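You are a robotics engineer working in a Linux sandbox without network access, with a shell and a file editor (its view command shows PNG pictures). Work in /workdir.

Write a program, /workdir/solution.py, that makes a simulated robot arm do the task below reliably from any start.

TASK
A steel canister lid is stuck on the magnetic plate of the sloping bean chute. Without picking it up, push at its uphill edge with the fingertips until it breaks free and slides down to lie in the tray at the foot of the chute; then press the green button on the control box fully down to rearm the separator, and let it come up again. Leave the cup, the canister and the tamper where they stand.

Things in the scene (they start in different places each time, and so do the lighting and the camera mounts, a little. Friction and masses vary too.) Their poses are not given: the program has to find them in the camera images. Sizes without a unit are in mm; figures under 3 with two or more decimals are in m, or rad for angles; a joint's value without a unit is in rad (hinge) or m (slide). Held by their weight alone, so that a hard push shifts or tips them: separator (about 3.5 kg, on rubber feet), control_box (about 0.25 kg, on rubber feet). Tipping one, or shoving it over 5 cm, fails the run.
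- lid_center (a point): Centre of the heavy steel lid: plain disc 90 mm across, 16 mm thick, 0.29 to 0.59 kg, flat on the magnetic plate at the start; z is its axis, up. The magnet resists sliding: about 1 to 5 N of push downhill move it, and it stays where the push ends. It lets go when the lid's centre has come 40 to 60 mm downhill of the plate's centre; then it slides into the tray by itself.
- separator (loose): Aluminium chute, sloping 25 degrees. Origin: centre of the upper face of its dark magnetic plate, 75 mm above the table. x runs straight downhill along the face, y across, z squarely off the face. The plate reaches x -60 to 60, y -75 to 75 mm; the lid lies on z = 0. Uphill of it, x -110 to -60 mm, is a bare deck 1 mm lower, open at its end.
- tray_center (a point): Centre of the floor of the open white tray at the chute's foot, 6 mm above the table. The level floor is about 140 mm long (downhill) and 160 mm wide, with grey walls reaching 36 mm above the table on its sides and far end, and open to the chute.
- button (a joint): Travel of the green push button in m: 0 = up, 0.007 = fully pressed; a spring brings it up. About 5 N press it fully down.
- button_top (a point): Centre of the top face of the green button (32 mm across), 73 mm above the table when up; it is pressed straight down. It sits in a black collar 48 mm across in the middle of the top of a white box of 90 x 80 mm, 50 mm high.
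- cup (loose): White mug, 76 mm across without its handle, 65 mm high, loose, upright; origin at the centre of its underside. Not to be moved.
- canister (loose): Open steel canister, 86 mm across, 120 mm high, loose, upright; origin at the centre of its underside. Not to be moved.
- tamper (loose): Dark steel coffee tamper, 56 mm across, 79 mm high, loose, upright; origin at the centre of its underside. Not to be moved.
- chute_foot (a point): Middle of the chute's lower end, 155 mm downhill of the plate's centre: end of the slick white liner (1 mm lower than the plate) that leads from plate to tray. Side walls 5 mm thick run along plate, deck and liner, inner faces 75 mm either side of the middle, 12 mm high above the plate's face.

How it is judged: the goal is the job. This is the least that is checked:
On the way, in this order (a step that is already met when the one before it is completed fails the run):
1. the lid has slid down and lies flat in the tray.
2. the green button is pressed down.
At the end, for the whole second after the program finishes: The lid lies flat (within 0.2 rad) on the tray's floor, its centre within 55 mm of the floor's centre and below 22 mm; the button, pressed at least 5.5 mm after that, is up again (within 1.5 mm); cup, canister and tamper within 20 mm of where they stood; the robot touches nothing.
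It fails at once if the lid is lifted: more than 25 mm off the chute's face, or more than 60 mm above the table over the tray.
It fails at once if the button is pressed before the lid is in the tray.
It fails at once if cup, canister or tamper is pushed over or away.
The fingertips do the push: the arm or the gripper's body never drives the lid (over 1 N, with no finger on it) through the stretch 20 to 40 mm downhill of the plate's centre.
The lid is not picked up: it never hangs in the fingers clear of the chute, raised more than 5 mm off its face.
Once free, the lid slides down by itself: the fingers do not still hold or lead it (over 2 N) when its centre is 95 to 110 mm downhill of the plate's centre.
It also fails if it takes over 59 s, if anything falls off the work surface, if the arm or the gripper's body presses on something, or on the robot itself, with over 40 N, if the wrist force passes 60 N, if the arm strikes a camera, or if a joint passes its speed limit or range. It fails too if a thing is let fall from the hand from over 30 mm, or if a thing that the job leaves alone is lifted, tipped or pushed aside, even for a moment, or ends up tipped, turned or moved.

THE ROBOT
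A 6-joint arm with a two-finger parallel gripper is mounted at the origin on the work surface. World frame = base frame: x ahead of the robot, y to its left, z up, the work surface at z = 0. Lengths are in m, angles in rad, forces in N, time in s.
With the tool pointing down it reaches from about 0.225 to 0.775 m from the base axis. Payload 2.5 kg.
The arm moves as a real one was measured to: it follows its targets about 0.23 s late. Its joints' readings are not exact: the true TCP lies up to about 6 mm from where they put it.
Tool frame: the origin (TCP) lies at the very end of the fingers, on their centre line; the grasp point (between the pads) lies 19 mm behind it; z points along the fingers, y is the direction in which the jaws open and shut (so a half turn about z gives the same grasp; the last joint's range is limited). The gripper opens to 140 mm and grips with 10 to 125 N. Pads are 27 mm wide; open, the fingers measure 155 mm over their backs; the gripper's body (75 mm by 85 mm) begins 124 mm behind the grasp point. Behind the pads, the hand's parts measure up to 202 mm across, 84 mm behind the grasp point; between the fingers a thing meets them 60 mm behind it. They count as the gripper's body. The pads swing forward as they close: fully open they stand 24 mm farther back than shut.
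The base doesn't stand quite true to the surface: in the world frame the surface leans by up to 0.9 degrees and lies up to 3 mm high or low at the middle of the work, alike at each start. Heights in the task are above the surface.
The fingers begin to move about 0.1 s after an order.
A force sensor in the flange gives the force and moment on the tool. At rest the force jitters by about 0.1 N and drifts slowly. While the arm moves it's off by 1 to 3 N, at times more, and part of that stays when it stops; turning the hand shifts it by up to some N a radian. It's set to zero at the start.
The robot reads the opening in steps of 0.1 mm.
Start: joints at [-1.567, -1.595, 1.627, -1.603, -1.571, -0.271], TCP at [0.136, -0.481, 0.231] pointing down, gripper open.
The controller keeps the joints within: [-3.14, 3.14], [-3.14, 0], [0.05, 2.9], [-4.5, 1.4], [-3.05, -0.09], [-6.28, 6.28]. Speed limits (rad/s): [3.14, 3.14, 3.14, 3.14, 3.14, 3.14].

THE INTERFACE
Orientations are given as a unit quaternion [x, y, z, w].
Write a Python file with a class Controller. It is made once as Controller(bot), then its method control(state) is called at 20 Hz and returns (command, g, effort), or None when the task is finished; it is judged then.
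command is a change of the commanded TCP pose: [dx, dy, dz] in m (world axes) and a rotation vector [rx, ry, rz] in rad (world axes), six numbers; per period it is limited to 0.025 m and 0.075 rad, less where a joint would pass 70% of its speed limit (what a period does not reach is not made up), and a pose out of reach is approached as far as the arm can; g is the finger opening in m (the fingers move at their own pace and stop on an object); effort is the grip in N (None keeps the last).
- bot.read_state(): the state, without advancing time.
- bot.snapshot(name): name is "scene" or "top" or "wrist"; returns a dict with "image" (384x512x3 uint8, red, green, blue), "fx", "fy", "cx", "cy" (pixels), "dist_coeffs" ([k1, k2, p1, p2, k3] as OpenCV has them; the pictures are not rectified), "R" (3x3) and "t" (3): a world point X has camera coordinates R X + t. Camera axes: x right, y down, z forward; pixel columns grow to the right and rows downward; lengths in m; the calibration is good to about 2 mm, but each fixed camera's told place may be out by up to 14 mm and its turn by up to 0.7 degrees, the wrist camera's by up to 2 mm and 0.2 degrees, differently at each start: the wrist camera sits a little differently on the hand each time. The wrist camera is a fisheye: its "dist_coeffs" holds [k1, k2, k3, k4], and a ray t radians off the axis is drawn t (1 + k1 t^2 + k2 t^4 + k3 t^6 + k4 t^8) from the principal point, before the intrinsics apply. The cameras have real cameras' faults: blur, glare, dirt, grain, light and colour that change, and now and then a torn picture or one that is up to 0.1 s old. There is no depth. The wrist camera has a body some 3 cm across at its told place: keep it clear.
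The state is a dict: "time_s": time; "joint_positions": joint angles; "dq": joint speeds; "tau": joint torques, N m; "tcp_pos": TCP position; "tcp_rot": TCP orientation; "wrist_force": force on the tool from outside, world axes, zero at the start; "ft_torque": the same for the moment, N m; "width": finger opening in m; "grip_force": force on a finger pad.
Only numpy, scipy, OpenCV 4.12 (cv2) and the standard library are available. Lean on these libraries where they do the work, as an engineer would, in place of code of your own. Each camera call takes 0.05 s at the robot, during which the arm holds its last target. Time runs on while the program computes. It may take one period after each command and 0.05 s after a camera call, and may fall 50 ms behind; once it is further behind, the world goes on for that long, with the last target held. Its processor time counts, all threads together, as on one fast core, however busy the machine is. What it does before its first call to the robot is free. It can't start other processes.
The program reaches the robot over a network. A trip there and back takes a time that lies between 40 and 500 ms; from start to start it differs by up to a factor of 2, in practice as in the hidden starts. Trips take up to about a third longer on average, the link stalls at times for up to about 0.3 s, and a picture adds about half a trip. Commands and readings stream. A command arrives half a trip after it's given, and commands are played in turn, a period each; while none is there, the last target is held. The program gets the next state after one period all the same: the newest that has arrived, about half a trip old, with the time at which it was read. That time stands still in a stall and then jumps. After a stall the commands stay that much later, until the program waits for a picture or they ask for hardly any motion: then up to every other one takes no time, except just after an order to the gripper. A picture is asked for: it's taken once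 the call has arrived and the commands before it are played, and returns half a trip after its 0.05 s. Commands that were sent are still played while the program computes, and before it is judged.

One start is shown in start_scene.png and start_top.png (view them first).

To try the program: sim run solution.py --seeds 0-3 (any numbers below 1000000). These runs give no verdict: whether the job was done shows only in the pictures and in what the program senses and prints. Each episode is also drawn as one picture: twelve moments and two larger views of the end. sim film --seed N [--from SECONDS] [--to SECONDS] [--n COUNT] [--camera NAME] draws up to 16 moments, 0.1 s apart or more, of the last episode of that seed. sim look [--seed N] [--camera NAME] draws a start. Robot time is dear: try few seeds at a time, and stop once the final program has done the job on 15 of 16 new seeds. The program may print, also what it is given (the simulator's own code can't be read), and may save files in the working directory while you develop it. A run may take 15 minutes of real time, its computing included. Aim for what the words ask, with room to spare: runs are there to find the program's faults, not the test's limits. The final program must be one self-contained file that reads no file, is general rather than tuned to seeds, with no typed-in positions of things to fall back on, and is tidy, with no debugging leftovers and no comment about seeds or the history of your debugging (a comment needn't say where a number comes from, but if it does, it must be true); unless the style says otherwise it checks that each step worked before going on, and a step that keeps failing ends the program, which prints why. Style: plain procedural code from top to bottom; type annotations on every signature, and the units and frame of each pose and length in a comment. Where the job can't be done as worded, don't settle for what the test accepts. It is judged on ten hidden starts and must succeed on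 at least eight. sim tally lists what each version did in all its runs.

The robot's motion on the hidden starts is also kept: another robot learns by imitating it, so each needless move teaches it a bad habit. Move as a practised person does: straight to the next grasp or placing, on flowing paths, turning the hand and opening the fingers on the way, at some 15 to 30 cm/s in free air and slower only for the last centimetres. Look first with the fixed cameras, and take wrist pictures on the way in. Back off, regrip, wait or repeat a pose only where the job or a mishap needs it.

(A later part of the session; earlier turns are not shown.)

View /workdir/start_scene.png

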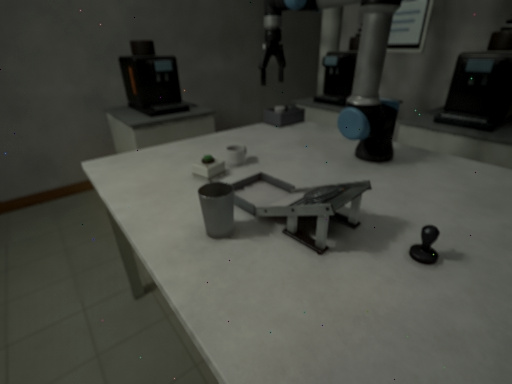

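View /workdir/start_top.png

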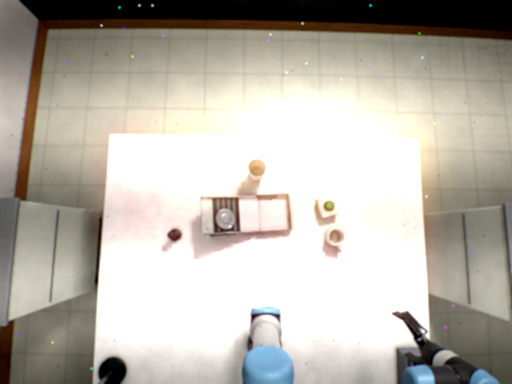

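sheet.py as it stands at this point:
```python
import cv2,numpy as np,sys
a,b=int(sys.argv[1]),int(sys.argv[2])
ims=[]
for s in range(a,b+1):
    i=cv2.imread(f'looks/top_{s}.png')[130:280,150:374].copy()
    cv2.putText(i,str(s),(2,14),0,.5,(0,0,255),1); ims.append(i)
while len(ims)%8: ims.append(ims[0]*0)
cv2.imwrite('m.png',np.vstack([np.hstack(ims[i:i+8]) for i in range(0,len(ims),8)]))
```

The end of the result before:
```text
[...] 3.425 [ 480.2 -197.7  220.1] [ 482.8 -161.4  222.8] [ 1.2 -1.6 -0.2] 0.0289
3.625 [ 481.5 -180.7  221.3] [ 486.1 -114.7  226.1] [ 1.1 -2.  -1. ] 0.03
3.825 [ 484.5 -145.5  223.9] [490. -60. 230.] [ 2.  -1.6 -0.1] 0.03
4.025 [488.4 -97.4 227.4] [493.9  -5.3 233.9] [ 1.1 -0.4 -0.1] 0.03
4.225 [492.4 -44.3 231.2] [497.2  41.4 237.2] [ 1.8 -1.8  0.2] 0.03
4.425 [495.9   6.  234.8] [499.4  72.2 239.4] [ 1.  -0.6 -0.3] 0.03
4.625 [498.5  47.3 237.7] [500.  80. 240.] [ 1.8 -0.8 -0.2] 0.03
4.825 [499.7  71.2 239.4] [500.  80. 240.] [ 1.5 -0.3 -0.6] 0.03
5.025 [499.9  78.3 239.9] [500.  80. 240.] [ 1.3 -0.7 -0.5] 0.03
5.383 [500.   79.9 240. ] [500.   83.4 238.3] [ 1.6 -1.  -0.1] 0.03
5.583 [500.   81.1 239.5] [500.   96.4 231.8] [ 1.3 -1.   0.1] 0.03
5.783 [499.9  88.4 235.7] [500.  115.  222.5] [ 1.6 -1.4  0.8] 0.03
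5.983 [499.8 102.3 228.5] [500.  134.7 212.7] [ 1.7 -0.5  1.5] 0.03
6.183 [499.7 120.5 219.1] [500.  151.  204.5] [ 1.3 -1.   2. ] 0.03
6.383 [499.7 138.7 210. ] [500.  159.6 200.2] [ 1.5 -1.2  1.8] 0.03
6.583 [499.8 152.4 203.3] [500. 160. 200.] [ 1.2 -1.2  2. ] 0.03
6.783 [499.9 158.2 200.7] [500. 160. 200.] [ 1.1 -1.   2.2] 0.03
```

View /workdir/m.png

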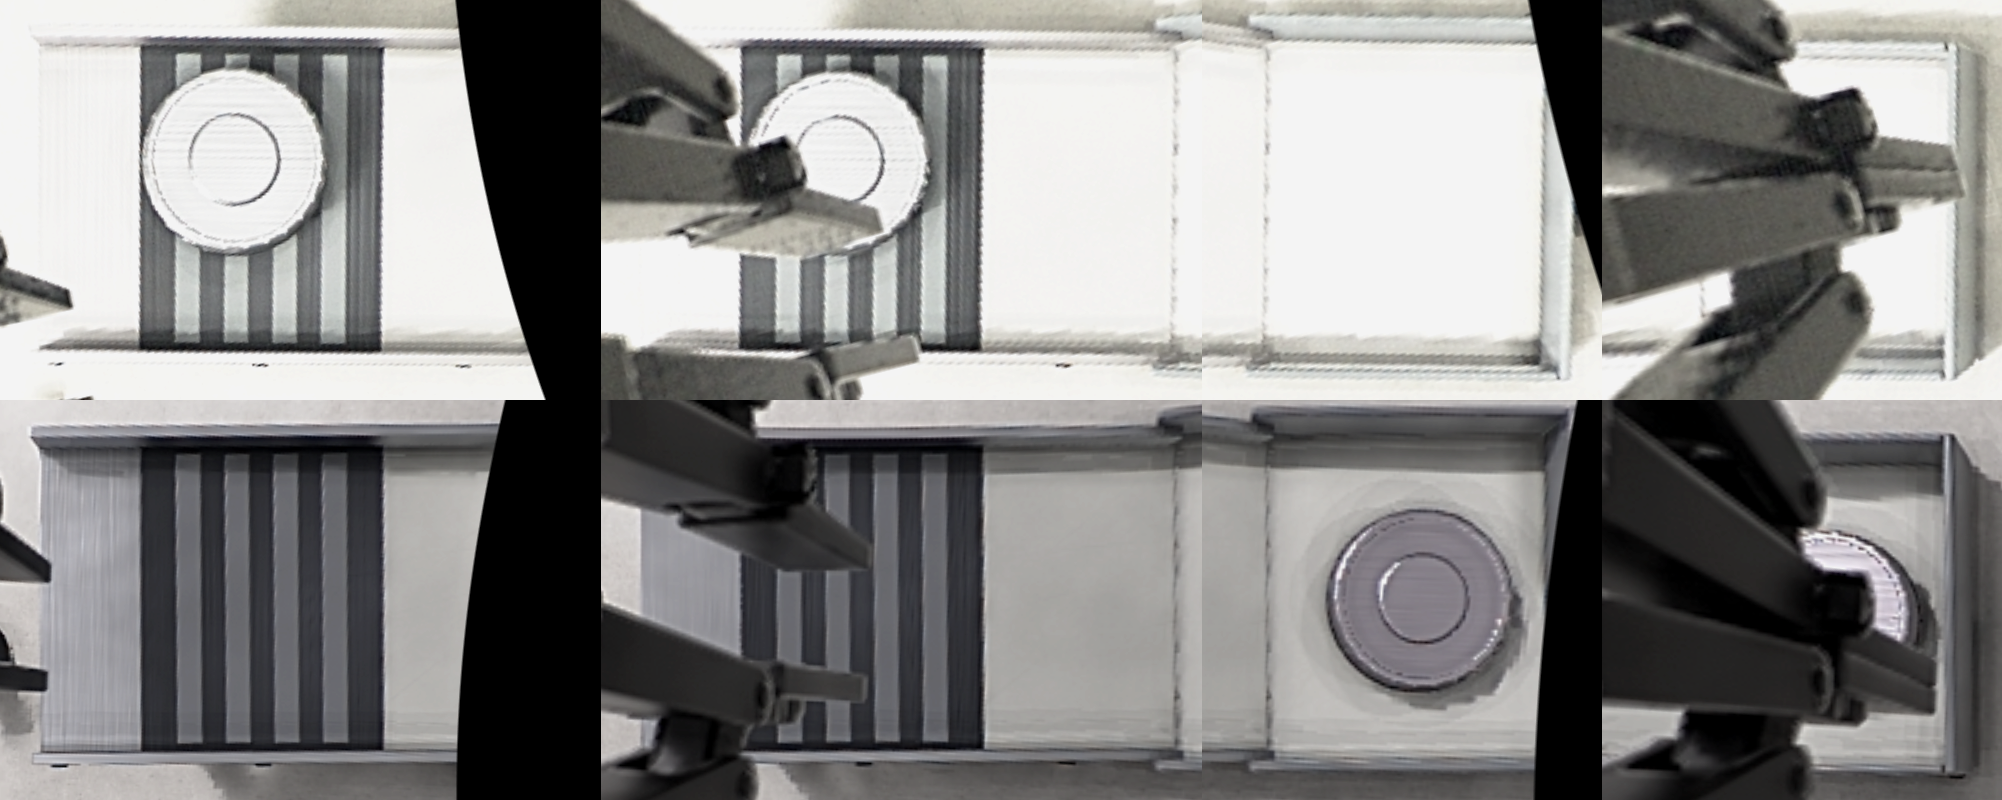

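```bash
cd /workdir; cat > solution.py <<'E'
"""Push the lid off the chute's magnetic plate into the tray, then press the green button.

Units are m, rad, s and N throughout. Frames (4x4 matrices, frame -> world):
  world   the robot's base: x ahead, y left, z up.
  face    centre of the magnetic plate: x downhill along the face, y across, z off the face.
  ground  on the table below the plate's centre: x level towards the tray, y across, z up.
  tool    the TCP: z along the fingers, y along the jaws' travel; the wrist camera is on +x.
A "chute" is the separator's pose [x, y, z, yaw]: the plate's centre in the world, and the
heading of the downhill direction about world z.
"""
from dataclasses import dataclass
from typing import Any, Generator, Iterator, Optional

import cv2
import numpy as np
from scipy.ndimage import map_coordinates, uniform_filter1d
from scipy.optimize import least_squares
from scipy.spatial.transform import Rotation

cv2.setNumThreads(1)

Array = np.ndarray
Shot = dict[str, Any]                       # a picture with its calibration and camera name
Order = tuple[Array, float, float]          # change of the TCP pose, opening, effort
Waypoint = tuple[Array, Rotation, float]    # TCP position (m) and turn in the world, speed (m/s)
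Window = tuple[float, float, float, float]  # x from, x to, y from, y to in a plane's frame, m

# ---------------------------------------------------------------- the things
SLOPE = np.radians(25.0)                    # rad
PLATE_HEIGHT = 0.075                        # m, plate's centre above the table
TRAY_CENTRE = np.array([0.212, 0.0, 0.006])  # m, ground frame
LID_RADIUS = 0.045                          # m
LID_RING = 0.0215                           # m, radius of the ring on the lid's top
LID_TOP = 0.015                             # m, height of the lid's visible rim above its base
BUTTON_HEIGHT = 0.073                       # m, above the table
BUTTON_RADIUS = 0.016                       # m
BUTTON_TRAVEL = 0.007                       # m
WORK_AREA = (0.225, 0.775, -0.55, 0.55)     # m, world frame: the table in reach ahead of the robot

# ---------------------------------------------------------------- the motion
PERIOD = 0.05                               # s
FAST, NEAR, PUSH, TOUCH = 0.28, 0.13, 0.06, 0.014   # m/s
TURN_RATE = 0.9                             # rad/s
EFFORT = 30.0                               # N
PUSH_OPENING = 0.03                         # m, the two fingertips cradle the lid's edge
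PAD_HALF_WIDTH = 0.0135                     # m, along tool x
TIP_HEIGHT = 0.007                          # m, fingertips above the face while pushing
RUN_UP = 0.018                              # m, fingertips to lid where they come down
PUSH_END = 0.072                            # m, face x of the lid's centre: past the magnet's hold
BUMP = 15.0                                 # N, more than any planned contact
PRESSED = 8.0                               # N, more than the button's spring gives
TRIES = 3

# ---------------------------------------------------------------- the least scores believed
MIN_CHUTE, MIN_LID, MIN_GREEN, MIN_INLIERS = 0.12, 0.15, 0.1, 0.45


class Failure(Exception):
    """A step has kept failing; the message says why."""


# ================================================================ geometry
def frame(origin: Array, yaw: float = 0.0, pitch: float = 0.0) -> Array:
    """Frame at origin (m, world), turned by yaw about z, then by pitch about its y (rad)."""
    pose = np.eye(4)
    pose[:3, :3] = Rotation.from_euler("ZY", [yaw, pitch]).as_matrix()
    pose[:3, 3] = origin
    return pose


def face_frame(chute: Array, lift: float = 0.0) -> Array:
    """The face frame, moved lift (m) off the face."""
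    return frame(chute[:3], chute[3], SLOPE) @ frame(np.array([0.0, 0.0, lift]))


def ground_frame(chute: Array, lift: float = 0.0) -> Array:
    """The ground frame, moved lift (m) up."""
    return frame(chute[:3] + [0.0, 0.0, lift - PLATE_HEIGHT], chute[3])


def place(pose: Array, points: Any) -> Array:
    """Points (m) given in a frame, in the world."""
    return np.asarray(points) @ pose[:3, :3].T + pose[:3, 3]


def hand_turn(yaw: float, lean: float = 0.0) -> Rotation:
    """Tool turn in the world: fingers down, camera side heading yaw, leaning that way (rad)."""
    return Rotation.from_euler("ZYX", [yaw, lean, np.pi])


def edge(start: tuple, end: tuple, sign: float = 0.0) -> Array:
    """Rows [point (m), unit direction, sign] along a straight edge, 4 mm apart.

    Seen from above, sign is 1 if the edge's left is the brighter side, -1 if its right is,
    and 0 if either may be.
    """
    span = np.subtract(end, start)
    length = np.linalg.norm(span)
    count = round(length / 0.004)
    points = start + np.outer((np.arange(count) + 0.5) / count, span)
    return np.c_[points, np.tile(np.r_[span / length, sign], (count, 1))]


def ring(radius: float) -> Array:
    """Edge rows of a circle of this radius (m) about the origin in the plane z = 0."""
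    angle = np.linspace(0.0, 2 * np.pi, round(radius * 3000), endpoint=False)
    cos, sin, zero = np.cos(angle), np.sin(angle), 0 * angle
    return np.c_[radius * cos, radius * sin, zero, -sin, cos, zero, zero]


def place_edges(pose: Array, edges: Array) -> Array:
    """Edge rows given in a frame, in the world."""
    return np.c_[place(pose, edges[:, :3]), edges[:, 3:6] @ pose[:3, :3].T, edges[:, 6]]


# Face frame, m: the dark plate's outline and its four lighter stripes.
PLATE_EDGES = np.vstack(
    [edge((0.06 * s, 0.072 * s, 0), (0.06 * s, -0.072 * s, 0), 1) for s in (1, -1)]
    + [edge((-0.058 * s, 0.075 * s, 0), (0.058 * s, 0.075 * s, 0), 1) for s in (1, -1)]
    + [edge((x + 0.006 * s, -0.068 * s, 0), (x + 0.006 * s, 0.068 * s, 0), 1)
       for x in (-0.036, -0.012, 0.012, 0.036) for s in (1, -1)])
# Face frame, m: the tops of the side walls, the deck's open end and the chute's foot.
WALL_EDGES = np.vstack(
    [edge((-0.11, y, 0.012), (0.145, y, 0.012)) for y in (-0.08, -0.075, 0.075, 0.08)]
    + [edge((x, -0.075, -0.001), (x, 0.075, -0.001)) for x in (-0.11, 0.155)])
# Ground frame, m: the tops of the tray's walls.
TRAY_EDGES = np.vstack(
    [edge((0.14, y, 0.036), (0.284, y, 0.036)) for y in (-0.084, -0.08, 0.08, 0.084)]
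    + [edge((x, -0.082, 0.036), (x, 0.082, 0.036)) for x in (0.282, 0.286)])
# About the lid's centre, m: its bevelled rim and the ring on its top.
LID_EDGES = np.vstack([ring(LID_RADIUS), ring(LID_RADIUS - 0.002), ring(LID_RING)])


def chute_edges(chute: Array) -> Array:
    """All edge rows of the separator, in the world."""
    return np.vstack([place_edges(face_frame(chute), np.vstack([PLATE_EDGES, WALL_EDGES])),
                      place_edges(ground_frame(chute), TRAY_EDGES)])


# ================================================================ cameras
def snapshot(bot: Any, name: str) -> Shot:
    """A picture, with its camera matrix, camera centre (m, world) and lens model added."""
    shot = dict(bot.snapshot(name))
    shot["K"] = np.array([[shot["fx"], 0, shot["cx"]], [0, shot["fy"], shot["cy"]], [0, 0, 1.0]])
    shot["centre"] = -shot["R"].T @ shot["t"]
    shot["lens"] = cv2.fisheye if name == "wrist" else cv2
    shot["grey"] = shot["image"].astype(np.float32).mean(axis=2)
    return shot


def project(shot: Shot, points: Array) -> Array:
    """Pixels of world points (m)."""
    in_camera = (points @ shot["R"].T + shot["t"]).reshape(-1, 1, 3)
    pixels, _ = shot["lens"].projectPoints(in_camera, np.zeros(3), np.zeros(3),
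                                           shot["K"], shot["dist_coeffs"])
    return pixels.reshape(-1, 2)


def rectify(shot: Shot, image: Array, plane: Array, window: Window, cell: float) -> Array:
    """The image laid on z = 0 of a frame: columns along x, rows along y, cell (m) apart."""
    x0, x1, y0, y1 = window
    size = (round((x1 - x0) / cell) + 1, round((y1 - y0) / cell) + 1)
    to_camera = shot["R"] @ np.c_[plane[:3, :2] * cell, place(plane, [x0, y0, 0]) - shot["centre"]]
    maps = shot["lens"].initUndistortRectifyMap(shot["K"], shot["dist_coeffs"],
                                                np.linalg.inv(to_camera), np.eye(3), size,
                                                cv2.CV_32FC1)
    return cv2.remap(image, *maps, cv2.INTER_LINEAR, borderMode=cv2.BORDER_REPLICATE)


def seen_on(shot: Shot, plane: Array, points: Array) -> Array:
    """Where the camera sees world points on z = 0 of a frame: x and y (m) in that frame."""
    inverse = np.linalg.inv(plane)
    eye, local = place(inverse, shot["centre"]), place(inverse, points)
    return eye[:2] + (local[:, :2] - eye[:2]) * (eye[2] / (eye[2] - local[:, 2:]))


# ================================================================ finding things
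def edge_field(grey: Array) -> Array:
    """Per pixel, the gradient's direction and its doubled angle, whatever the contrast."""
    smooth = cv2.GaussianBlur(grey, (0, 0), 0.7)
    gx, gy = (cv2.Sobel(smooth, cv2.CV_32F, i, 1 - i, scale=1 / 8) for i in (1, 0))
    size = cv2.magnitude(gx, gy) + 1e-6
    noise = max(3.0 * float(np.median(size[::3, ::3])), 0.6)
    weight = size ** 2 / (size ** 2 + noise ** 2)
    cos, sin = gx / size, gy / size
    return cv2.merge([weight * cos, weight * sin,
                      weight * (cos * cos - sin * sin), weight * 2 * cos * sin])


def match(field: Array, window: Window, cell: float, edges: Array) -> tuple[float, Array]:
    """Score (up to 1) and shift (m, in the field's plane) that best lay edges on the field."""
    low = edges[:, :2].min(axis=0)
    columns, rows = np.rint((edges[:, :2] - low) / cell).astype(int).T
    normal = np.arctan2(edges[:, 4], edges[:, 3]) + np.pi / 2
    sign, either = edges[:, 6], edges[:, 6] == 0
    template = np.zeros((rows.max() + 1, columns.max() + 1, 4), np.float32)
    np.add.at(template, (rows, columns),
              np.c_[sign * np.cos(normal), sign * np.sin(normal),
                    either * np.cos(2 * normal), either * np.sin(2 * normal)])
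    _, score, _, corner = cv2.minMaxLoc(cv2.matchTemplate(field, template, cv2.TM_CCORR))
    return score / len(edges), np.array(corner) * cell + [window[0], window[2]] - low


def align_chute(shot: Shot, chute: Array, turns: Array, cell: float) -> tuple[float, Array]:
    """Score and pose of the chute within 4 cm of a guess, trying these changes of yaw (rad)."""
    plane = ground_frame(chute, 0.05)
    window = (-0.17, 0.35, -0.15, 0.15)
    field = edge_field(rectify(shot, shot["grey"], plane, window, cell))
    found = []
    for turn in turns:
        edges = chute_edges(chute + [0, 0, 0, turn])
        flat = place_edges(np.linalg.inv(plane), edges)
        flat[:, :2] = seen_on(shot, plane, edges[:, :3])
        flat = flat[(np.abs(flat[:, 0] - 0.09) < 0.23) & (np.abs(flat[:, 1]) < 0.12)]
        score, shift = match(field, window, cell, flat)
        found.append((score, chute + np.r_[plane[:3, :2] @ shift, turn]))
    return max(found, key=lambda item: item[0])


def find_chute(shot: Shot) -> tuple[float, Array]:
    """Score and pose of the chute anywhere in the work area, from the top camera."""
    cell = 0.005
    field = edge_field(rectify(shot, shot["grey"], frame(np.array([0, 0, 0.06])), WORK_AREA, cell))
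    found = []
    for yaw in np.radians(np.arange(-180, 180, 5)):
        chute = np.array([0.0, 0.0, PLATE_HEIGHT, yaw])
        score, shift = match(field, WORK_AREA, cell, chute_edges(chute))
        found.append((score, chute + np.r_[shift, 0, 0]))
    found.sort(key=lambda item: -item[0])
    return max((align_chute(shot, chute, np.radians(np.arange(-3, 4)), 0.003)
                for _, chute in found[:3]), key=lambda item: item[0])


def fit_plate(shot: Shot, chute: Array) -> tuple[float, Array]:
    """Fit the plate's edges in a wrist picture: the share of them that agree, and the pose."""
    points, across = PLATE_EDGES[::2, :3], np.cross([0, 0, 1], PLATE_EDGES[::2, 3:6])
    smooth = cv2.GaussianBlur(shot["grey"], (0, 0), 0.8)
    fit = np.r_[chute, 0.0]                 # the pose, and how far light bleeds into dark (pixels)
    for reach in (5.0, 2.5):                # pixels searched either side of each edge
        pixels = project(shot, place(face_frame(fit), points))
        normal = project(shot, place(face_frame(fit), points + 0.001 * across)) - pixels
        normal /= np.linalg.norm(normal, axis=1, keepdims=True)
        offsets = np.arange(-reach, reach + 0.1, 0.25)
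        probes = pixels[:, None] + offsets[:, None] * normal[:, None]
        ahead, behind = (map_coordinates(smooth, (probes + s * normal[:, None]).T[::-1],
                                         order=1, mode="nearest").T for s in (0.7, -0.7))
        rise = ahead - behind
        best = rise.argmax(axis=1)
        good = (best > 0) & (best < len(offsets) - 1) & (rise.max(axis=1) > 1.0)
        seen = probes[np.arange(len(points)), best]

        def misses(guess: Array) -> Array:
            error = project(shot, place(face_frame(guess), points)) - seen
            return np.r_[((error * normal).sum(axis=1) - guess[4])[good],
                         (guess[2] - PLATE_HEIGHT) / 0.01]

        fit = least_squares(misses, fit, loss="cauchy", f_scale=0.5, max_nfev=8,
                            x_scale=[0.001, 0.001, 0.003, 0.01, 1.0]).x
    return float(np.sum(np.abs(misses(fit)[:-1]) < 0.8)) / len(points), fit[:4]


def find_disc(shot: Shot, plane: Array, window: Window, cell: float) -> tuple[float, Array]:
    """Score and centre (x, y in m, the plane's frame) of the lid's top within a window."""
    field = edge_field(rectify(shot, shot["grey"], plane, window, cell))
    return match(field, window, cell, LID_EDGES)


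def lid_on_face(shot: Shot, chute: Array, cell: float) -> tuple[float, Array]:
    """Score and centre (m, face frame) of the lid, looked for on the plate and just below it."""
    return find_disc(shot, face_frame(chute, LID_TOP), (-0.085, 0.125, -0.082, 0.082), cell)


def lid_in_tray(shot: Shot, chute: Array, cell: float) -> tuple[float, Array]:
    """Score and centre (m, from the middle of the tray's floor) of the lid, looked for there."""
    plane = ground_frame(chute, LID_TOP) @ frame(TRAY_CENTRE)
    return find_disc(shot, plane, (-0.12, 0.085, -0.09, 0.09), cell)


def find_button(shot: Shot, table: float, window: Window, cell: float) -> tuple[float, Array]:
    """Score and top centre (m, world) of the greenest button-sized spot in a world window.

    table is the world z (m) of the table's surface.
    """
    plane = frame(np.array([0.0, 0.0, table + BUTTON_HEIGHT]))
    colour = rectify(shot, cv2.medianBlur(shot["image"], 3), plane, window, cell)
    light = np.log(colour.astype(np.float32) + 12.0)
    light -= cv2.blur(light, (round(0.2 / cell),) * 2)      # takes out the lighting's tint
    green = light[..., 1] - np.maximum(light[..., 0], light[..., 2])
    radius = BUTTON_RADIUS / cell
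    spot = cv2.GaussianBlur(green, (0, 0), 0.5 * radius) - cv2.GaussianBlur(green, (0, 0), 1.5 * radius)
    _, score, _, (column, row) = cv2.minMaxLoc(spot)
    return score, place(plane, [window[0] + column * cell, window[2] + row * cell, 0.0])
E
cat > t_top.py <<'E'
import solution as S, cv2,numpy as np,pickle,glob,time,sys
o=pickle.load(open(sorted(glob.glob('d/cap*'))[0],'rb'))
class B:
    def __init__(s,d): s.d=d
    def snapshot(s,n): return s.d
on={12,16,21,22,23,24,26,30,35,39,41,44,47,48,49,52,54,60,63,65,66,67,75,78,79,80,81,82,85,86,87,91}
ims=[]
for s in range(12,92):
    im=cv2.imread(f'looks/top_{s}.png'); sh=S.snapshot(B(dict(o['top'],image=im[...,::-1].copy())),'top')
    t=time.process_time(); sc,ch=S.find_chute(sh); a=S.lid_on_face(sh,ch,.003); b=S.lid_in_tray(sh,ch,.003); g=S.find_button(sh,0,S.WORK_AREA,.004); t=time.process_time()-t
    print(s,'ON ' if s in on else '   ',f'{sc:.2f}',ch.round(2),f'face {a[0]:.2f} tray {b[0]:.2f}','BAD' if (a[0]>b[0])!=(s in on) else '',a[1].round(3) if a[0]>b[0] else b[1].round(3),f'green {g[0]:.2f}',g[1][:2].round(2),f'{t:.2f}s')
    im=cv2.convertScaleAbs(im,alpha=150/np.median(im[150:260,150:370]))
    for p in S.project(sh,S.chute_edges(ch)[::7,:3]): im[round(p[1]),round(p[0])]=(0,0,255)
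    cv2.circle(im,tuple(S.project(sh,g[1][None])[0].round().astype(int)),9,(255,0,0))
    i=im[130:280,150:374].copy(); cv2.putText(i,str(s),(2,14),0,.5,(0,0,255),1); ims.append(i)
cv2.imwrite('m.png',np.vstack([np.hstack(ims[i:i+8]) for i in range(0,len(ims),8)]))
E
OMP_NUM_THREADS=1 python3 t_top.py
```

View /workdir/m.png

```text
12 ON  0.63 [ 0.55  0.19  0.08 -1.75] face 0.54 tray 0.27  [ 0.026 -0.016] green 0.36 [ 0.5  -0.27] 0.44s
13     0.63 [ 0.59  0.17  0.08 -1.66] face 0.11 tray 0.28  [0.018 0.012] green 0.57 [ 0.51 -0.28] 0.41s
14     0.56 [ 0.6   0.14  0.08 -1.36] face 0.15 tray 0.30  [0.021 0.009] green 0.52 [ 0.49 -0.29] 0.39s
15     0.64 [ 0.59  0.15  0.08 -1.83] face 0.14 tray 0.31  [ 0.018 -0.015] green 0.46 [ 0.48 -0.29] 0.38s
16 ON  0.49 [ 0.55  0.12  0.08 -1.61] face 0.71 tray 0.23  [-0.016 -0.016] green 0.21 [ 0.45 -0.31] 0.40s
17     0.66 [ 0.59  0.09  0.08 -1.66] face 0.13 tray 0.29  [ 0.021 -0.   ] green 0.21 [ 0.49 -0.34] 0.42s
18     0.67 [ 0.58  0.15  0.08 -1.85] face 0.16 tray 0.22  [0.018 0.009] green 0.43 [ 0.49 -0.33] 0.43s
19     0.69 [ 0.55  0.19  0.08 -1.82] face 0.18 tray 0.31  [0.012 0.003] green 0.25 [ 0.46 -0.27] 0.43s
20     0.65 [ 0.56  0.15  0.08 -1.55] face 0.16 tray 0.30  [ 0.018 -0.015] green 0.53 [ 0.64 -0.3 ] 0.42s
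21 ON  0.54 [ 0.56  0.17  0.08 -1.78] face 0.18 tray 0.24 BAD [0.027 0.03 ] green 0.57 [ 0.65 -0.3 ] 0.43s
22 ON  0.46 [ 0.55  0.1   0.08 -1.45] face 0.30 tray 0.24  [-0.025  0.02 ] green 0.11 [ 0.46 -0.33] 0.43s
23 ON  0.57 [ 0.59  0.15  0.08 -1.8 ] face 0.28 tray 0.24  [-0.019  0.014] green 0.51 [ 0.5 -0.3] 0.44s
24 ON  0.50 [ 0.55  0.11  0.08 -1.57] face 0.25 tray 0.26 BAD [ 0.021 -0.042] green 0.69 [ 0.64 -0.35] 0.44s
25     0.61 [ 0.56  0.09  0.08 -1.61] face 0.17 tray 0.23  [ 0.018 -0.042] green 0.26 [ 0.66 -0.28] 0.44s
26 ON  0.53 [ 0.57  0.11  0.08 -1.47] face 0.26 tray 0.19  [-0.001  0.002] green 0.41 [ 0.48 -0.32] 0.44s
27     0.65 [ 0.6   0.11  0.08 -1.68] face 0.11 tray 0.37  [0.021 0.012] green 0.62 [ 0.48 -0.29] 0.45s
28     0.60 [ 0.57  0.16  0.08 -1.83] face 0.18 tray 0.25  [ 0.015 -0.006] green 0.70 [ 0.47 -0.31] 0.44s
29     0.59 [ 0.53  0.12  0.08 -1.66] face 0.16 tray 0.20  [ 0.027 -0.042] green 0.82 [ 0.46 -0.35] 0.44s
30 ON  0.56 [ 0.53  0.13  0.08 -1.48] face 0.72 tray 0.22  [-0.016  0.017] green 0.35 [ 0.65 -0.3 ] 0.42s
31     0.58 [ 0.57  0.12  0.08 -1.61] face 0.11 tray 0.22  [-0.027 -0.018] green 0.43 [ 0.48 -0.29] 0.42s
32     0.61 [ 0.55  0.15  0.08 -1.66] face 0.14 tray 0.30  [0.021 0.024] green 0.53 [ 0.67 -0.28] 0.42s
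33     0.63 [ 0.57  0.14  0.08 -1.71] face 0.15 tray 0.32  [ 0.024 -0.   ] green 0.61 [ 0.47 -0.32] 0.43s
34     0.69 [ 0.53  0.17  0.08 -1.48] face 0.17 tray 0.25  [0.012 0.003] green 0.50 [ 0.63 -0.31] 0.45s
35 ON  0.43 [ 0.54  0.13  0.08 -1.29] face 0.26 tray 0.28 BAD [0.027 0.042] green 0.52 [ 0.66 -0.32] 0.45s
36     0.67 [ 0.55  0.15  0.08 -1.62] face 0.15 tray 0.31  [ 0.021 -0.012] green 0.43 [ 0.47 -0.3 ] 0.43s
37     0.72 [ 0.56  0.13  0.08 -1.47] face 0.16 tray 0.55  [0.021 0.006] green 0.41 [ 0.62 -0.35] 0.43s
38     0.67 [ 0.58  0.1   0.08 -1.5 ] face 0.14 tray 0.32  [ 0.021 -0.012] green 0.66 [ 0.49 -0.32] 0.42s
39 ON  0.54 [ 0.56  0.15  0.08 -1.66] face 0.37 tray 0.22  [-0.019  0.011] green 0.27 [ 0.63 -0.3 ] 0.42s
40     0.64 [ 0.56  0.14  0.08 -1.82] face 0.13 tray 0.30  [0.021 0.018] green 0.47 [ 0.64 -0.34] 0.41s
41 ON  0.52 [ 0.6   0.17  0.08 -1.36] face 0.21 tray 0.29 BAD [0.027 0.024] green 0.26 [ 0.48 -0.3 ] 0.40s
42     0.64 [ 0.59  0.15  0.08 -1.47] face 0.11 tray 0.29  [0.024 0.024] green 0.44 [ 0.64 -0.27] 0.42s
43     0.62 [ 0.57  0.1   0.08 -1.36] face 0.13 tray 0.29  [ 0.024 -0.009] green 0.56 [ 0.63 -0.31] 0.41s
44 ON  0.57 [ 0.53  0.11  0.08 -1.24] face 0.21 tray 0.23 BAD [ 0.024 -0.039] green 0.42 [ 0.66 -0.28] 0.38s
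45     0.62 [ 0.57  0.13  0.08 -1.4 ] face 0.10 tray 0.30  [0.024 0.015] green 0.87 [ 0.48 -0.32] 0.39s
46     0.34 [ 0.6   0.1   0.08 -1.45] face 0.24 tray 0.32  [ 0.021 -0.012] green 0.08 [ 0.61 -0.2 ] 0.38s
47 ON  0.53 [ 0.59  0.16  0.08 -1.75] face 0.27 tray 0.25  [-0.01  -0.007] green 0.77 [ 0.5  -0.34] 0.40s
48 ON  0.54 [ 0.57  0.14  0.08 -1.45] face 0.24 tray 0.25 BAD [0.03 0.03] green 0.58 [ 0.64 -0.33] 0.39s
49 ON  0.56 [ 0.55  0.14  0.08 -1.45] face 0.23 tray 0.23  [-0.019 -0.019] green 0.74 [ 0.48 -0.34] 0.37s
50     0.54 [ 0.58  0.18  0.08 -1.27] face 0.16 tray 0.34  [0.027 0.006] green 0.62 [ 0.48 -0.32] 0.39s
51     0.64 [ 0.58  0.12  0.08 -1.76] face 0.13 tray 0.29  [ 0.018 -0.   ] green 0.74 [ 0.46 -0.3 ] 0.39s
52 ON  0.47 [ 0.56  0.15  0.08 -1.83] face 0.63 tray 0.23  [-0.019  0.014] green 0.49 [ 0.46 -0.27] 0.37s
53     0.39 [ 0.54  0.17  0.08 -1.27] face 0.18 tray 0.21  [-0.027  0.012] green 0.18 [ 0.66 -0.28] 0.37s
54 ON  0.63 [ 0.56  0.14  0.08 -1.48] face 0.36 tray 0.34  [-0.031 -0.004] green 0.41 [ 0.52 -0.28] 0.38s
55     0.62 [ 0.6   0.17  0.08 -1.73] face 0.14 tray 0.22  [-0.069  0.012] green 0.59 [ 0.63 -0.31] 0.39s
56     0.83 [ 0.58  0.1   0.08 -1.4 ] face 0.18 tray 0.37  [ 0.03  -0.021] green 0.38 [ 0.67 -0.31] 0.39s
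57     0.60 [ 0.57  0.12  0.08 -1.64] face 0.16 tray 0.28  [ 0.024 -0.006] green 0.83 [ 0.66 -0.3 ] 0.40s
58     0.59 [ 0.53  0.15  0.08 -1.78] face 0.12 tray 0.26  [ 0.021 -0.006] green 0.46 [ 0.63 -0.33] 0.40s
59     0.54 [ 0.57  0.19  0.08 -1.64] face 0.15 tray 0.25  [ 0.024 -0.015] green 0.45 [ 0.45 -0.27] 0.41s
60 ON  0.54 [ 0.57  0.1   0.08 -1.31] face 0.45 tray 0.26  [-0.013 -0.001] green 0.36 [ 0.49 -0.3 ] 0.40s
61     0.46 [ 0.55  0.17  0.08 -1.45] face 0.24 tray 0.39  [0.021 0.021] green 0.33 [ 0.46 -0.29] 0.39s
62     0.59 [ 0.57  0.17  0.08 -1.69] face 0.11 tray 0.12  [ 0.033 -0.042] green 0.57 [ 0.5  -0.31] 0.37s
63 ON  0.54 [ 0.57  0.2   0.08 -1.52] face 0.17 tray 0.23 BAD [0.03  0.018] green 0.55 [ 0.63 -0.3 ] 0.38s
64     0.61 [ 0.58  0.14  0.08 -1.66] face 0.10 tray 0.31  [ 0.027 -0.009] green 0.40 [ 0.47 -0.35] 0.39s
65 ON  0.48 [ 0.54  0.14  0.08 -1.73] face 0.68 tray 0.24  [-0.013  0.002] green 0.60 [ 0.66 -0.31] 0.40s
66 ON  0.44 [ 0.59  0.14  0.08 -1.48] face 0.22 tray 0.23 BAD [0.027 0.042] green 0.59 [ 0.63 -0.32] 0.41s
67 ON  0.44 [ 0.54  0.12  0.08 -1.69] face 0.36 tray 0.24  [-0.022  0.005] green 0.39 [ 0.64 -0.27] 0.41s
68     0.59 [ 0.54  0.15  0.08 -1.48] face 0.16 tray 0.30  [0.027 0.012] green 0.71 [ 0.66 -0.33] 0.40s
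69     0.35 [ 0.58  0.14  0.08 -1.4 ] face 0.18 tray 0.31  [0.024 0.006] green 0.73 [ 0.46 -0.3 ] 0.41s
70     0.64 [ 0.57  0.16  0.08 -1.29] face 0.14 tray 0.31  [ 0.021 -0.003] green 0.38 [ 0.64 -0.32] 0.41s
71     0.64 [ 0.55  0.13  0.08 -1.43] face 0.14 tray 0.25  [ 0.018 -0.021] green 0.75 [ 0.64 -0.31] 0.41s
72     0.47 [ 0.57  0.08  0.08 -1.8 ] face 0.12 tray 0.32  [ 0.024 -0.015] green 0.29 [ 0.62 -0.33] 0.42s
73     0.40 [ 0.58  0.1   0.08 -1.27] face 0.19 tray 0.35  [ 0.018 -0.015] green 0.48 [ 0.64 -0.31] 0.41s
74     0.57 [ 0.57  0.15  0.08 -1.47] face 0.13 tray 0.25  [ 0.027 -0.006] green 0.56 [ 0.48 -0.29] 0.41s
75 ON  0.57 [ 0.54  0.1   0.08 -1.41] face 0.36 tray 0.21  [-0.01   0.008] green 0.59 [ 0.62 -0.33] 0.40s
76     0.57 [ 0.59  0.2   0.08 -1.45] face 0.16 tray 0.25  [0.021 0.006] green 0.14 [ 0.48 -0.31] 0.40s
77     0.67 [ 0.58  0.13  0.08 -1.71] face 0.11 tray 0.32  [0.018 0.003] green 0.40 [ 0.47 -0.3 ] 0.40s
78 ON  0.59 [ 0.57  0.16  0.08 -1.33] face 0.18 tray 0.27 BAD [0.033 0.03 ] green 0.45 [ 0.67 -0.32] 0.39s
79 ON  0.55 [ 0.58  0.1   0.08 -1.83] face 0.18 tray 0.25 BAD [0.03  0.009] green 0.59 [ 0.61 -0.34] 0.41s
80 ON  0.58 [ 0.6   0.08  0.08 -1.52] face 0.34 tray 0.26  [-0.019 -0.013] green 0.58 [ 0.5  -0.33] 0.41s
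81 ON  0.57 [ 0.57  0.1   0.08 -1.48] face 0.18 tray 0.25 BAD [0.021 0.042] green 0.45 [ 0.49 -0.34] 0.41s
82 ON  0.55 [ 0.61  0.17  0.08 -1.27] face 0.57 tray 0.25  [-0.016  0.017] green 0.21 [ 0.66 -0.34] 0.41s
83     0.53 [ 0.56  0.09  0.08 -1.66] face 0.12 tray 0.35  [ 0.024 -0.   ] green 0.40 [ 0.67 -0.32] 0.41s
84     0.47 [ 0.59  0.18  0.08 -1.31] face 0.22 tray 0.33  [0.024 0.012] green 0.71 [ 0.49 -0.27] 0.42s
85 ON  0.62 [ 0.52  0.14  0.08 -1.55] face 0.27 tray 0.24  [-0.01   0.014] green 0.53 [ 0.61 -0.27] 0.41s
86 ON  0.61 [ 0.55  0.11  0.08 -1.64] face 0.18 tray 0.26 BAD [0.027 0.042] green 0.36 [ 0.46 -0.32] 0.40s
87 ON  0.51 [ 0.58  0.18  0.08 -1.57] face 0.35 tray 0.22  [-0.022 -0.013] green 0.77 [ 0.51 -0.31] 0.38s
88     0.51 [ 0.56  0.17  0.08 -1.43] face 0.19 tray 0.18 BAD [-0.025  0.035] green 0.29 [ 0.48 -0.32] 0.41s
89     0.59 [ 0.56  0.16  0.08 -1.88] face 0.13 tray 0.32  [0.024 0.021] green 0.44 [ 0.45 -0.33] 0.39s
90     0.57 [ 0.54  0.17  0.08 -1.61] face 0.13 tray 0.30  [ 0.018 -0.009] green 0.52 [ 0.64 -0.28] 0.37s
91 ON  0.62 [ 0.56  0.16  0.08 -1.68] face 0.24 tray 0.26 BAD [ 0.03  -0.027] green 0.47 [ 0.68 -0.33] 0.38s
```

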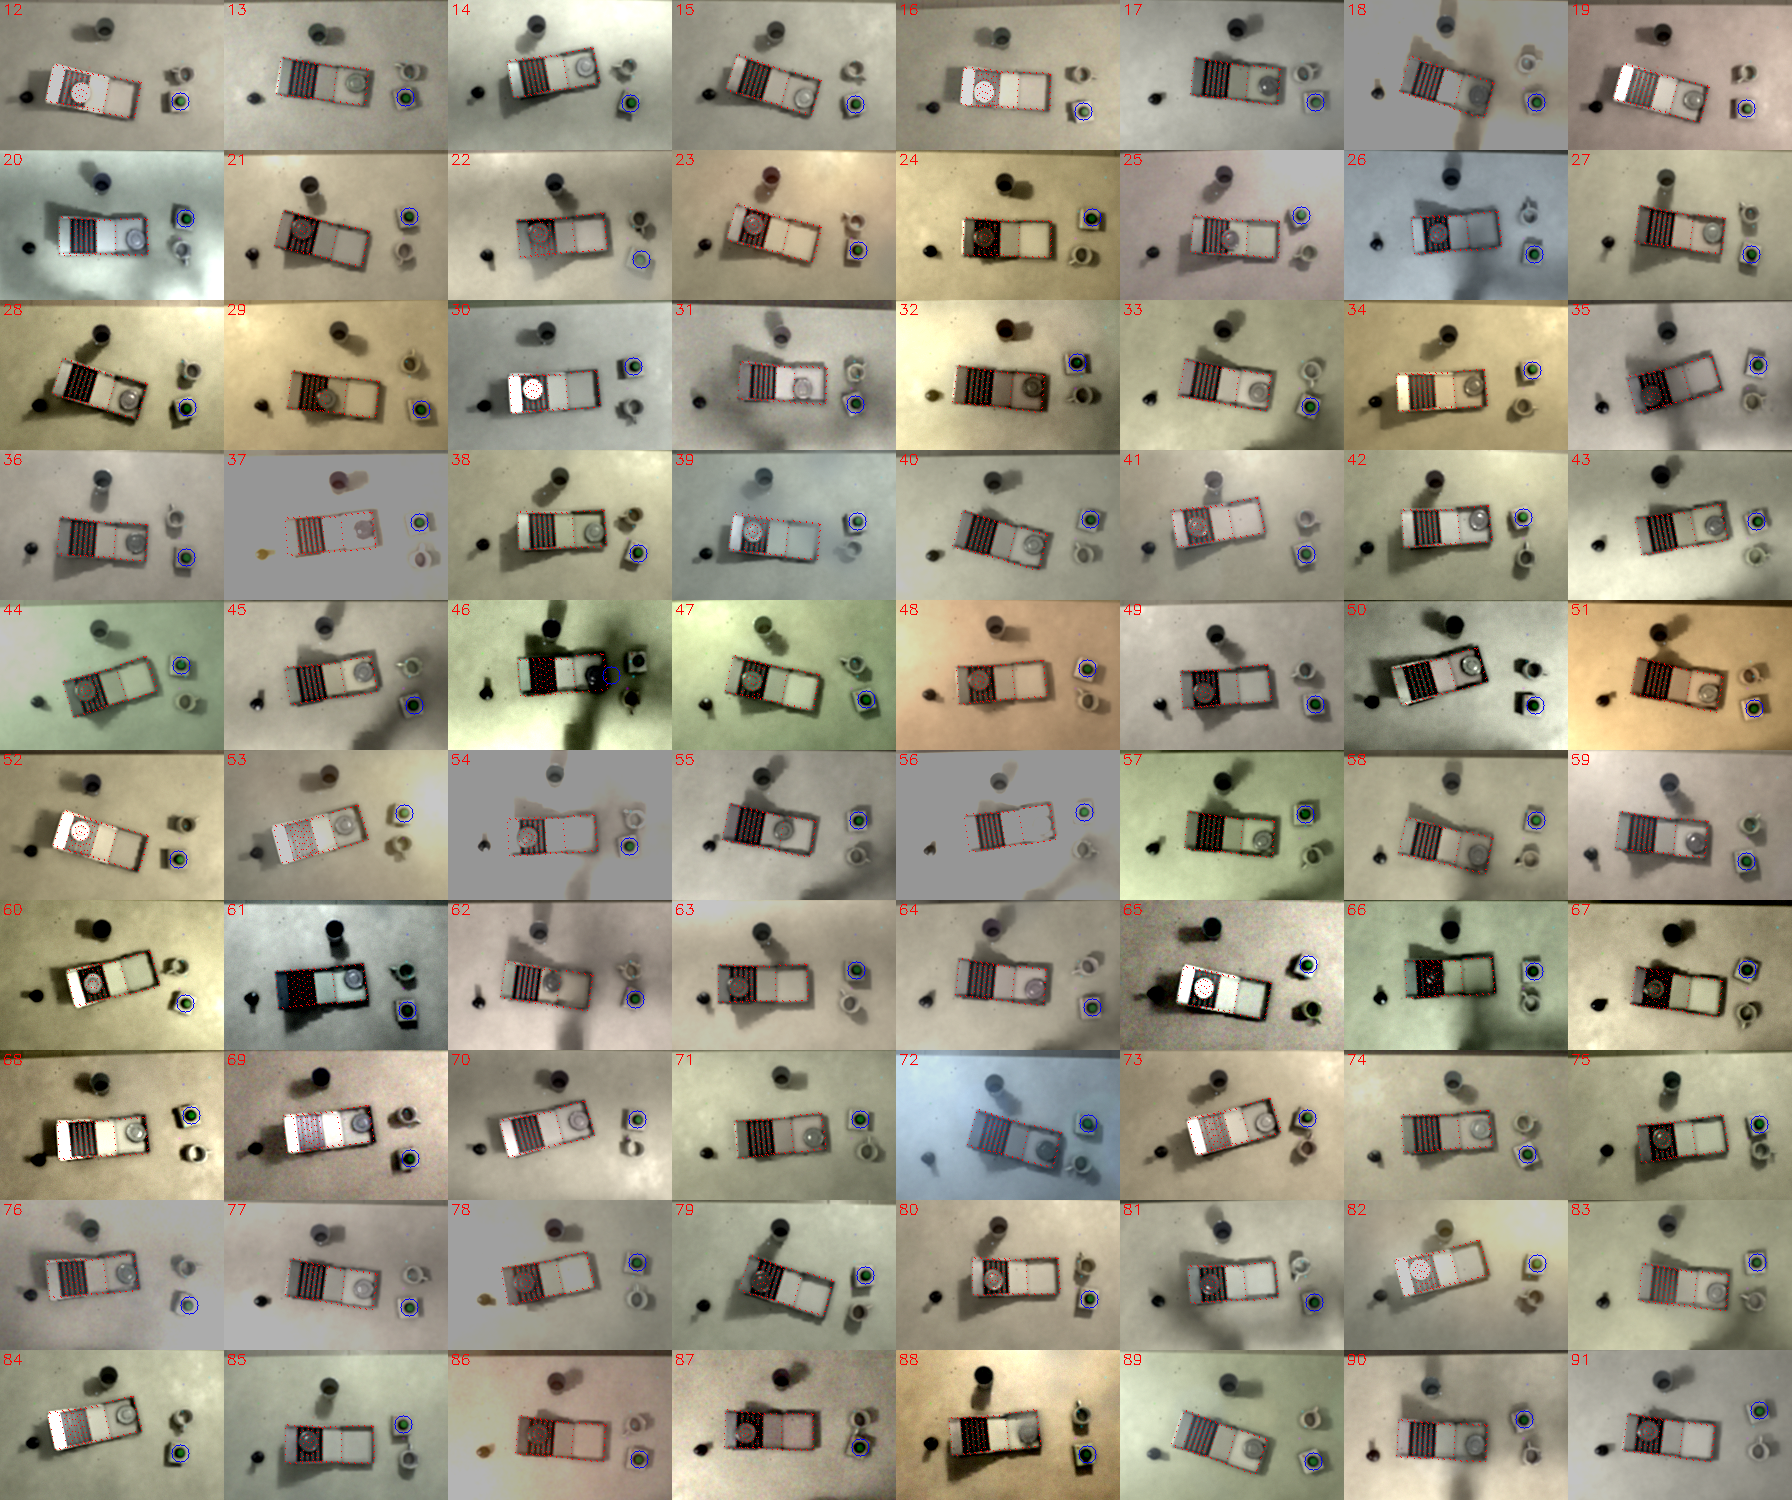

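```bash
cd /workdir; cat > t_top2.py <<'E'
import solution as S, cv2,numpy as np,pickle,glob,time,sys
o=pickle.load(open(sorted(glob.glob('d/cap*'))[0],'rb'))
class B:
    def __init__(s,d): s.d=d
    def snapshot(s,n): return s.d
on={12,16,21,22,23,24,26,30,35,39,41,44,47,48,49,52,54,60,63,65,66,67,75,78,79,80,81,82,85,86,87,91}
R=[]
for s in range(12,92):
    im=cv2.imread(f'looks/top_{s}.png'); sh=S.snapshot(B(dict(o['top'],image=im[...,::-1].copy())),'top')
    sc,ch=S.find_chute(sh)
    g=cv2.GaussianBlur(sh['grey'],(0,0),.6)
    pl=S.rectify(sh,g,S.face_frame(ch),(-.05,.05,-.06,.06),.004)
    tr=S.rectify(sh,g,S.ground_frame(ch,.01),(.16,.26,-.055,.055),.004)
    def across(a):
        a=a-a.mean(0); y=np.linspace(-1,1,len(a))[:,None]; a=a-y*(y*a).sum(0)/(y*y).sum(); return a.std()
    R.append((s in on,np.log((across(pl)+.1)/(across(tr)+.1)),s,across(pl),across(tr)))
for r in sorted(R,key=lambda r:r[1]): print(r[0],np.round(r[1:],2))
fs=sorted(glob.glob('d/w_*'))
for f in fs:
    o=pickle.load(open(f,'rb')); sh=S.snapshot(B(o['top']),'top'); sc,ch=S.find_chute(sh); print('top',sc,ch,S.find_button(sh,0,S.WORK_AREA,.004))
    w=[S.snapshot(B(p),'wrist') for p in o['pics']]
    t=time.process_time(); sc,c2=S.align_chute(w[2],ch,np.radians([-2,0,2]),.002); t1=time.process_time(); q,c3=S.fit_plate(w[2],c2); t2=time.process_time(); l=S.lid_on_face(w[2],c3,.001); t3=time.process_time()
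    print(sc,c2,q,c3,l,t1-t,t2-t1,t3-t2)
    print(S.align_chute(w[1],ch,[0],.002),S.lid_in_tray(w[1],c3,.001),S.find_button(w[0],0,(.3,.8,-.45,-.2),.002))
E
OMP_NUM_THREADS=1 python3 t_top2.py
```

```text
False [-3.13 61.    0.23  7.46]
False [-2.85 46.    0.37  7.96]
False [-2.43 50.    0.68  8.81]
False [-2.25 42.    1.44 14.48]
False [-2.24 34.    1.76 17.45]
False [-2.23 68.    0.89  9.16]
False [-2.16 43.    1.54 14.14]
False [-2.16 17.    2.28 20.4 ]
False [-2.14 64.    2.03 18.07]
False [-2.11 57.    1.17 10.32]
False [-2.05 76.    2.23 18.03]
False [-2.03 14.    1.45 11.67]
False [-2.03 28.    1.09  8.94]
False [-2.02 40.    1.65 13.16]
False [-1.97 45.    1.77 13.33]
False [-1.95 70.    1.88 13.85]
False [-1.92 59.    2.06 14.66]
False [-1.9  83.    1.89 13.21]
False [-1.87 51.    1.57 10.71]
False [-1.86 33.    2.35 15.61]
False [-1.81 20.    1.93 12.29]
False [-1.79 89.    1.82 11.43]
False [-1.7  19.    2.4  13.54]
False [-1.68 36.    2.9  16.  ]
False [-1.65 15.    2.13 11.55]
False [-1.63 88.    0.63  3.64]
False [-1.59 32.    0.93  4.97]
False [-1.59 37.    3.7  18.56]
False [-1.58 77.    3.18 15.84]
False [-1.58 71.    2.31 11.59]
False [-1.56 38.    1.84  9.12]
False [-1.55 27.    3.71 17.77]
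False [-1.5  13.    2.24 10.39]
False [-1.47 84.    2.67 12.02]
False [-1.47 74.    2.72 12.23]
False [-1.47 72.    2.38 10.66]
False [-1.41 58.    2.35  9.89]
False [-1.36 31.    3.22 12.77]
False [-1.24 73.    3.38 11.89]
False [-1.23 18.    3.37 11.82]
False [-1.22 62.    2.59  9.05]
False [-1.22 55.    3.07 10.63]
False [-1.06 69.    3.63 10.62]
False [-0.99 53.    6.08 16.55]
False [-0.98 90.    2.24  6.14]
True [-0.23 79.   12.58 15.87]
False [ 0.33 25.   13.39  9.64]
True [ 0.4  22.    9.54  6.36]
False [ 0.42 56.    3.11  2.01]
True [ 0.56 63.   19.07 10.87]
True [ 0.65 35.    7.73  4.  ]
True [ 0.67 49.   17.17  8.77]
True [ 0.73 75.   11.22  5.36]
True [ 1.12 66.    7.23  2.3 ]
True [ 1.16 44.   15.78  4.89]
True [ 1.23 23.   19.96  5.76]
True [ 1.35 80.   26.19  6.75]
True [ 1.37 81.   18.31  4.6 ]
True [ 1.54 85.   17.96  3.78]
False [ 1.56 29.   12.91  2.62]
True [ 1.66 24.    8.27  1.5 ]
True [ 1.77 48.   17.71  2.92]
True [ 1.79 67.    7.2   1.12]
True [ 1.96 47.   15.1   2.05]
True [ 2.01 26.   22.93  3.  ]
True [ 2.02 21.   17.3   2.2 ]
True [ 2.08 41.   20.47  2.47]
True [ 2.1  87.   12.94  1.5 ]
True [ 2.19 86.   12.79  1.35]
True [ 2.3  12.   35.66  3.48]
True [ 2.35 91.   24.28  2.23]
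True [ 2.36 82.   26.31  2.39]
True [ 2.5  52.   36.92  2.94]
True [ 2.5  16.   32.44  2.56]
True [ 2.52 60.   17.86  1.35]
True [ 2.55 39.   29.46  2.21]
True [ 2.61 78.   16.06  1.09]
True [ 3.11 65.   34.77  1.45]
True [ 3.67 30.   54.32  1.28]
True [ 3.78 54.   37.36  0.75]
top 0.5659932454427083 [ 0.56548352  0.12887289  0.075      -1.8675023 ] (0.4646415710449219, array([ 0.641, -0.314,  0.073]))
0.47237453884548614 [ 0.56277234  0.1217869   0.075      -1.83259571] 0.6069651741293532 [ 0.55993447  0.12250721  0.07803533 -1.85108035] (0.7254977807766054, array([-0.01401218,  0.01599695])) 0.01794307000000117 0.010049340000001905 0.005869539999999063
(0.5578838323346895, array([ 0.56326955,  0.12329924,  0.075     , -1.8675023 ])) (0.2500180035102658, array([ 0.02198782, -0.03600305])) (0.2644667327404022, array([ 0.634, -0.322,  0.073]))
top 0.6634067535400391 [ 0.52699544  0.11316499  0.075      -1.50098316] (0.5001116394996643, array([ 0.617, -0.298,  0.073]))
0.6522768082157258 [ 0.52892775  0.11879704  0.075      -1.53588974] 0.9950248756218906 [ 0.52769843  0.11598715  0.07896041 -1.51385331] (0.21777594961771152, array([0.01398782, 0.03499695])) 0.018098399999999515 0.00951477000000267 0.005837309999996876
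(0.5932993504476444, array([ 0.52780527,  0.11886211,  0.075     , -1.50098316])) (0.6956398661543683, array([-1.21841469e-05, -4.00304614e-03])) (0.2912784814834595, array([ 0.618, -0.294,  0.073]))
```

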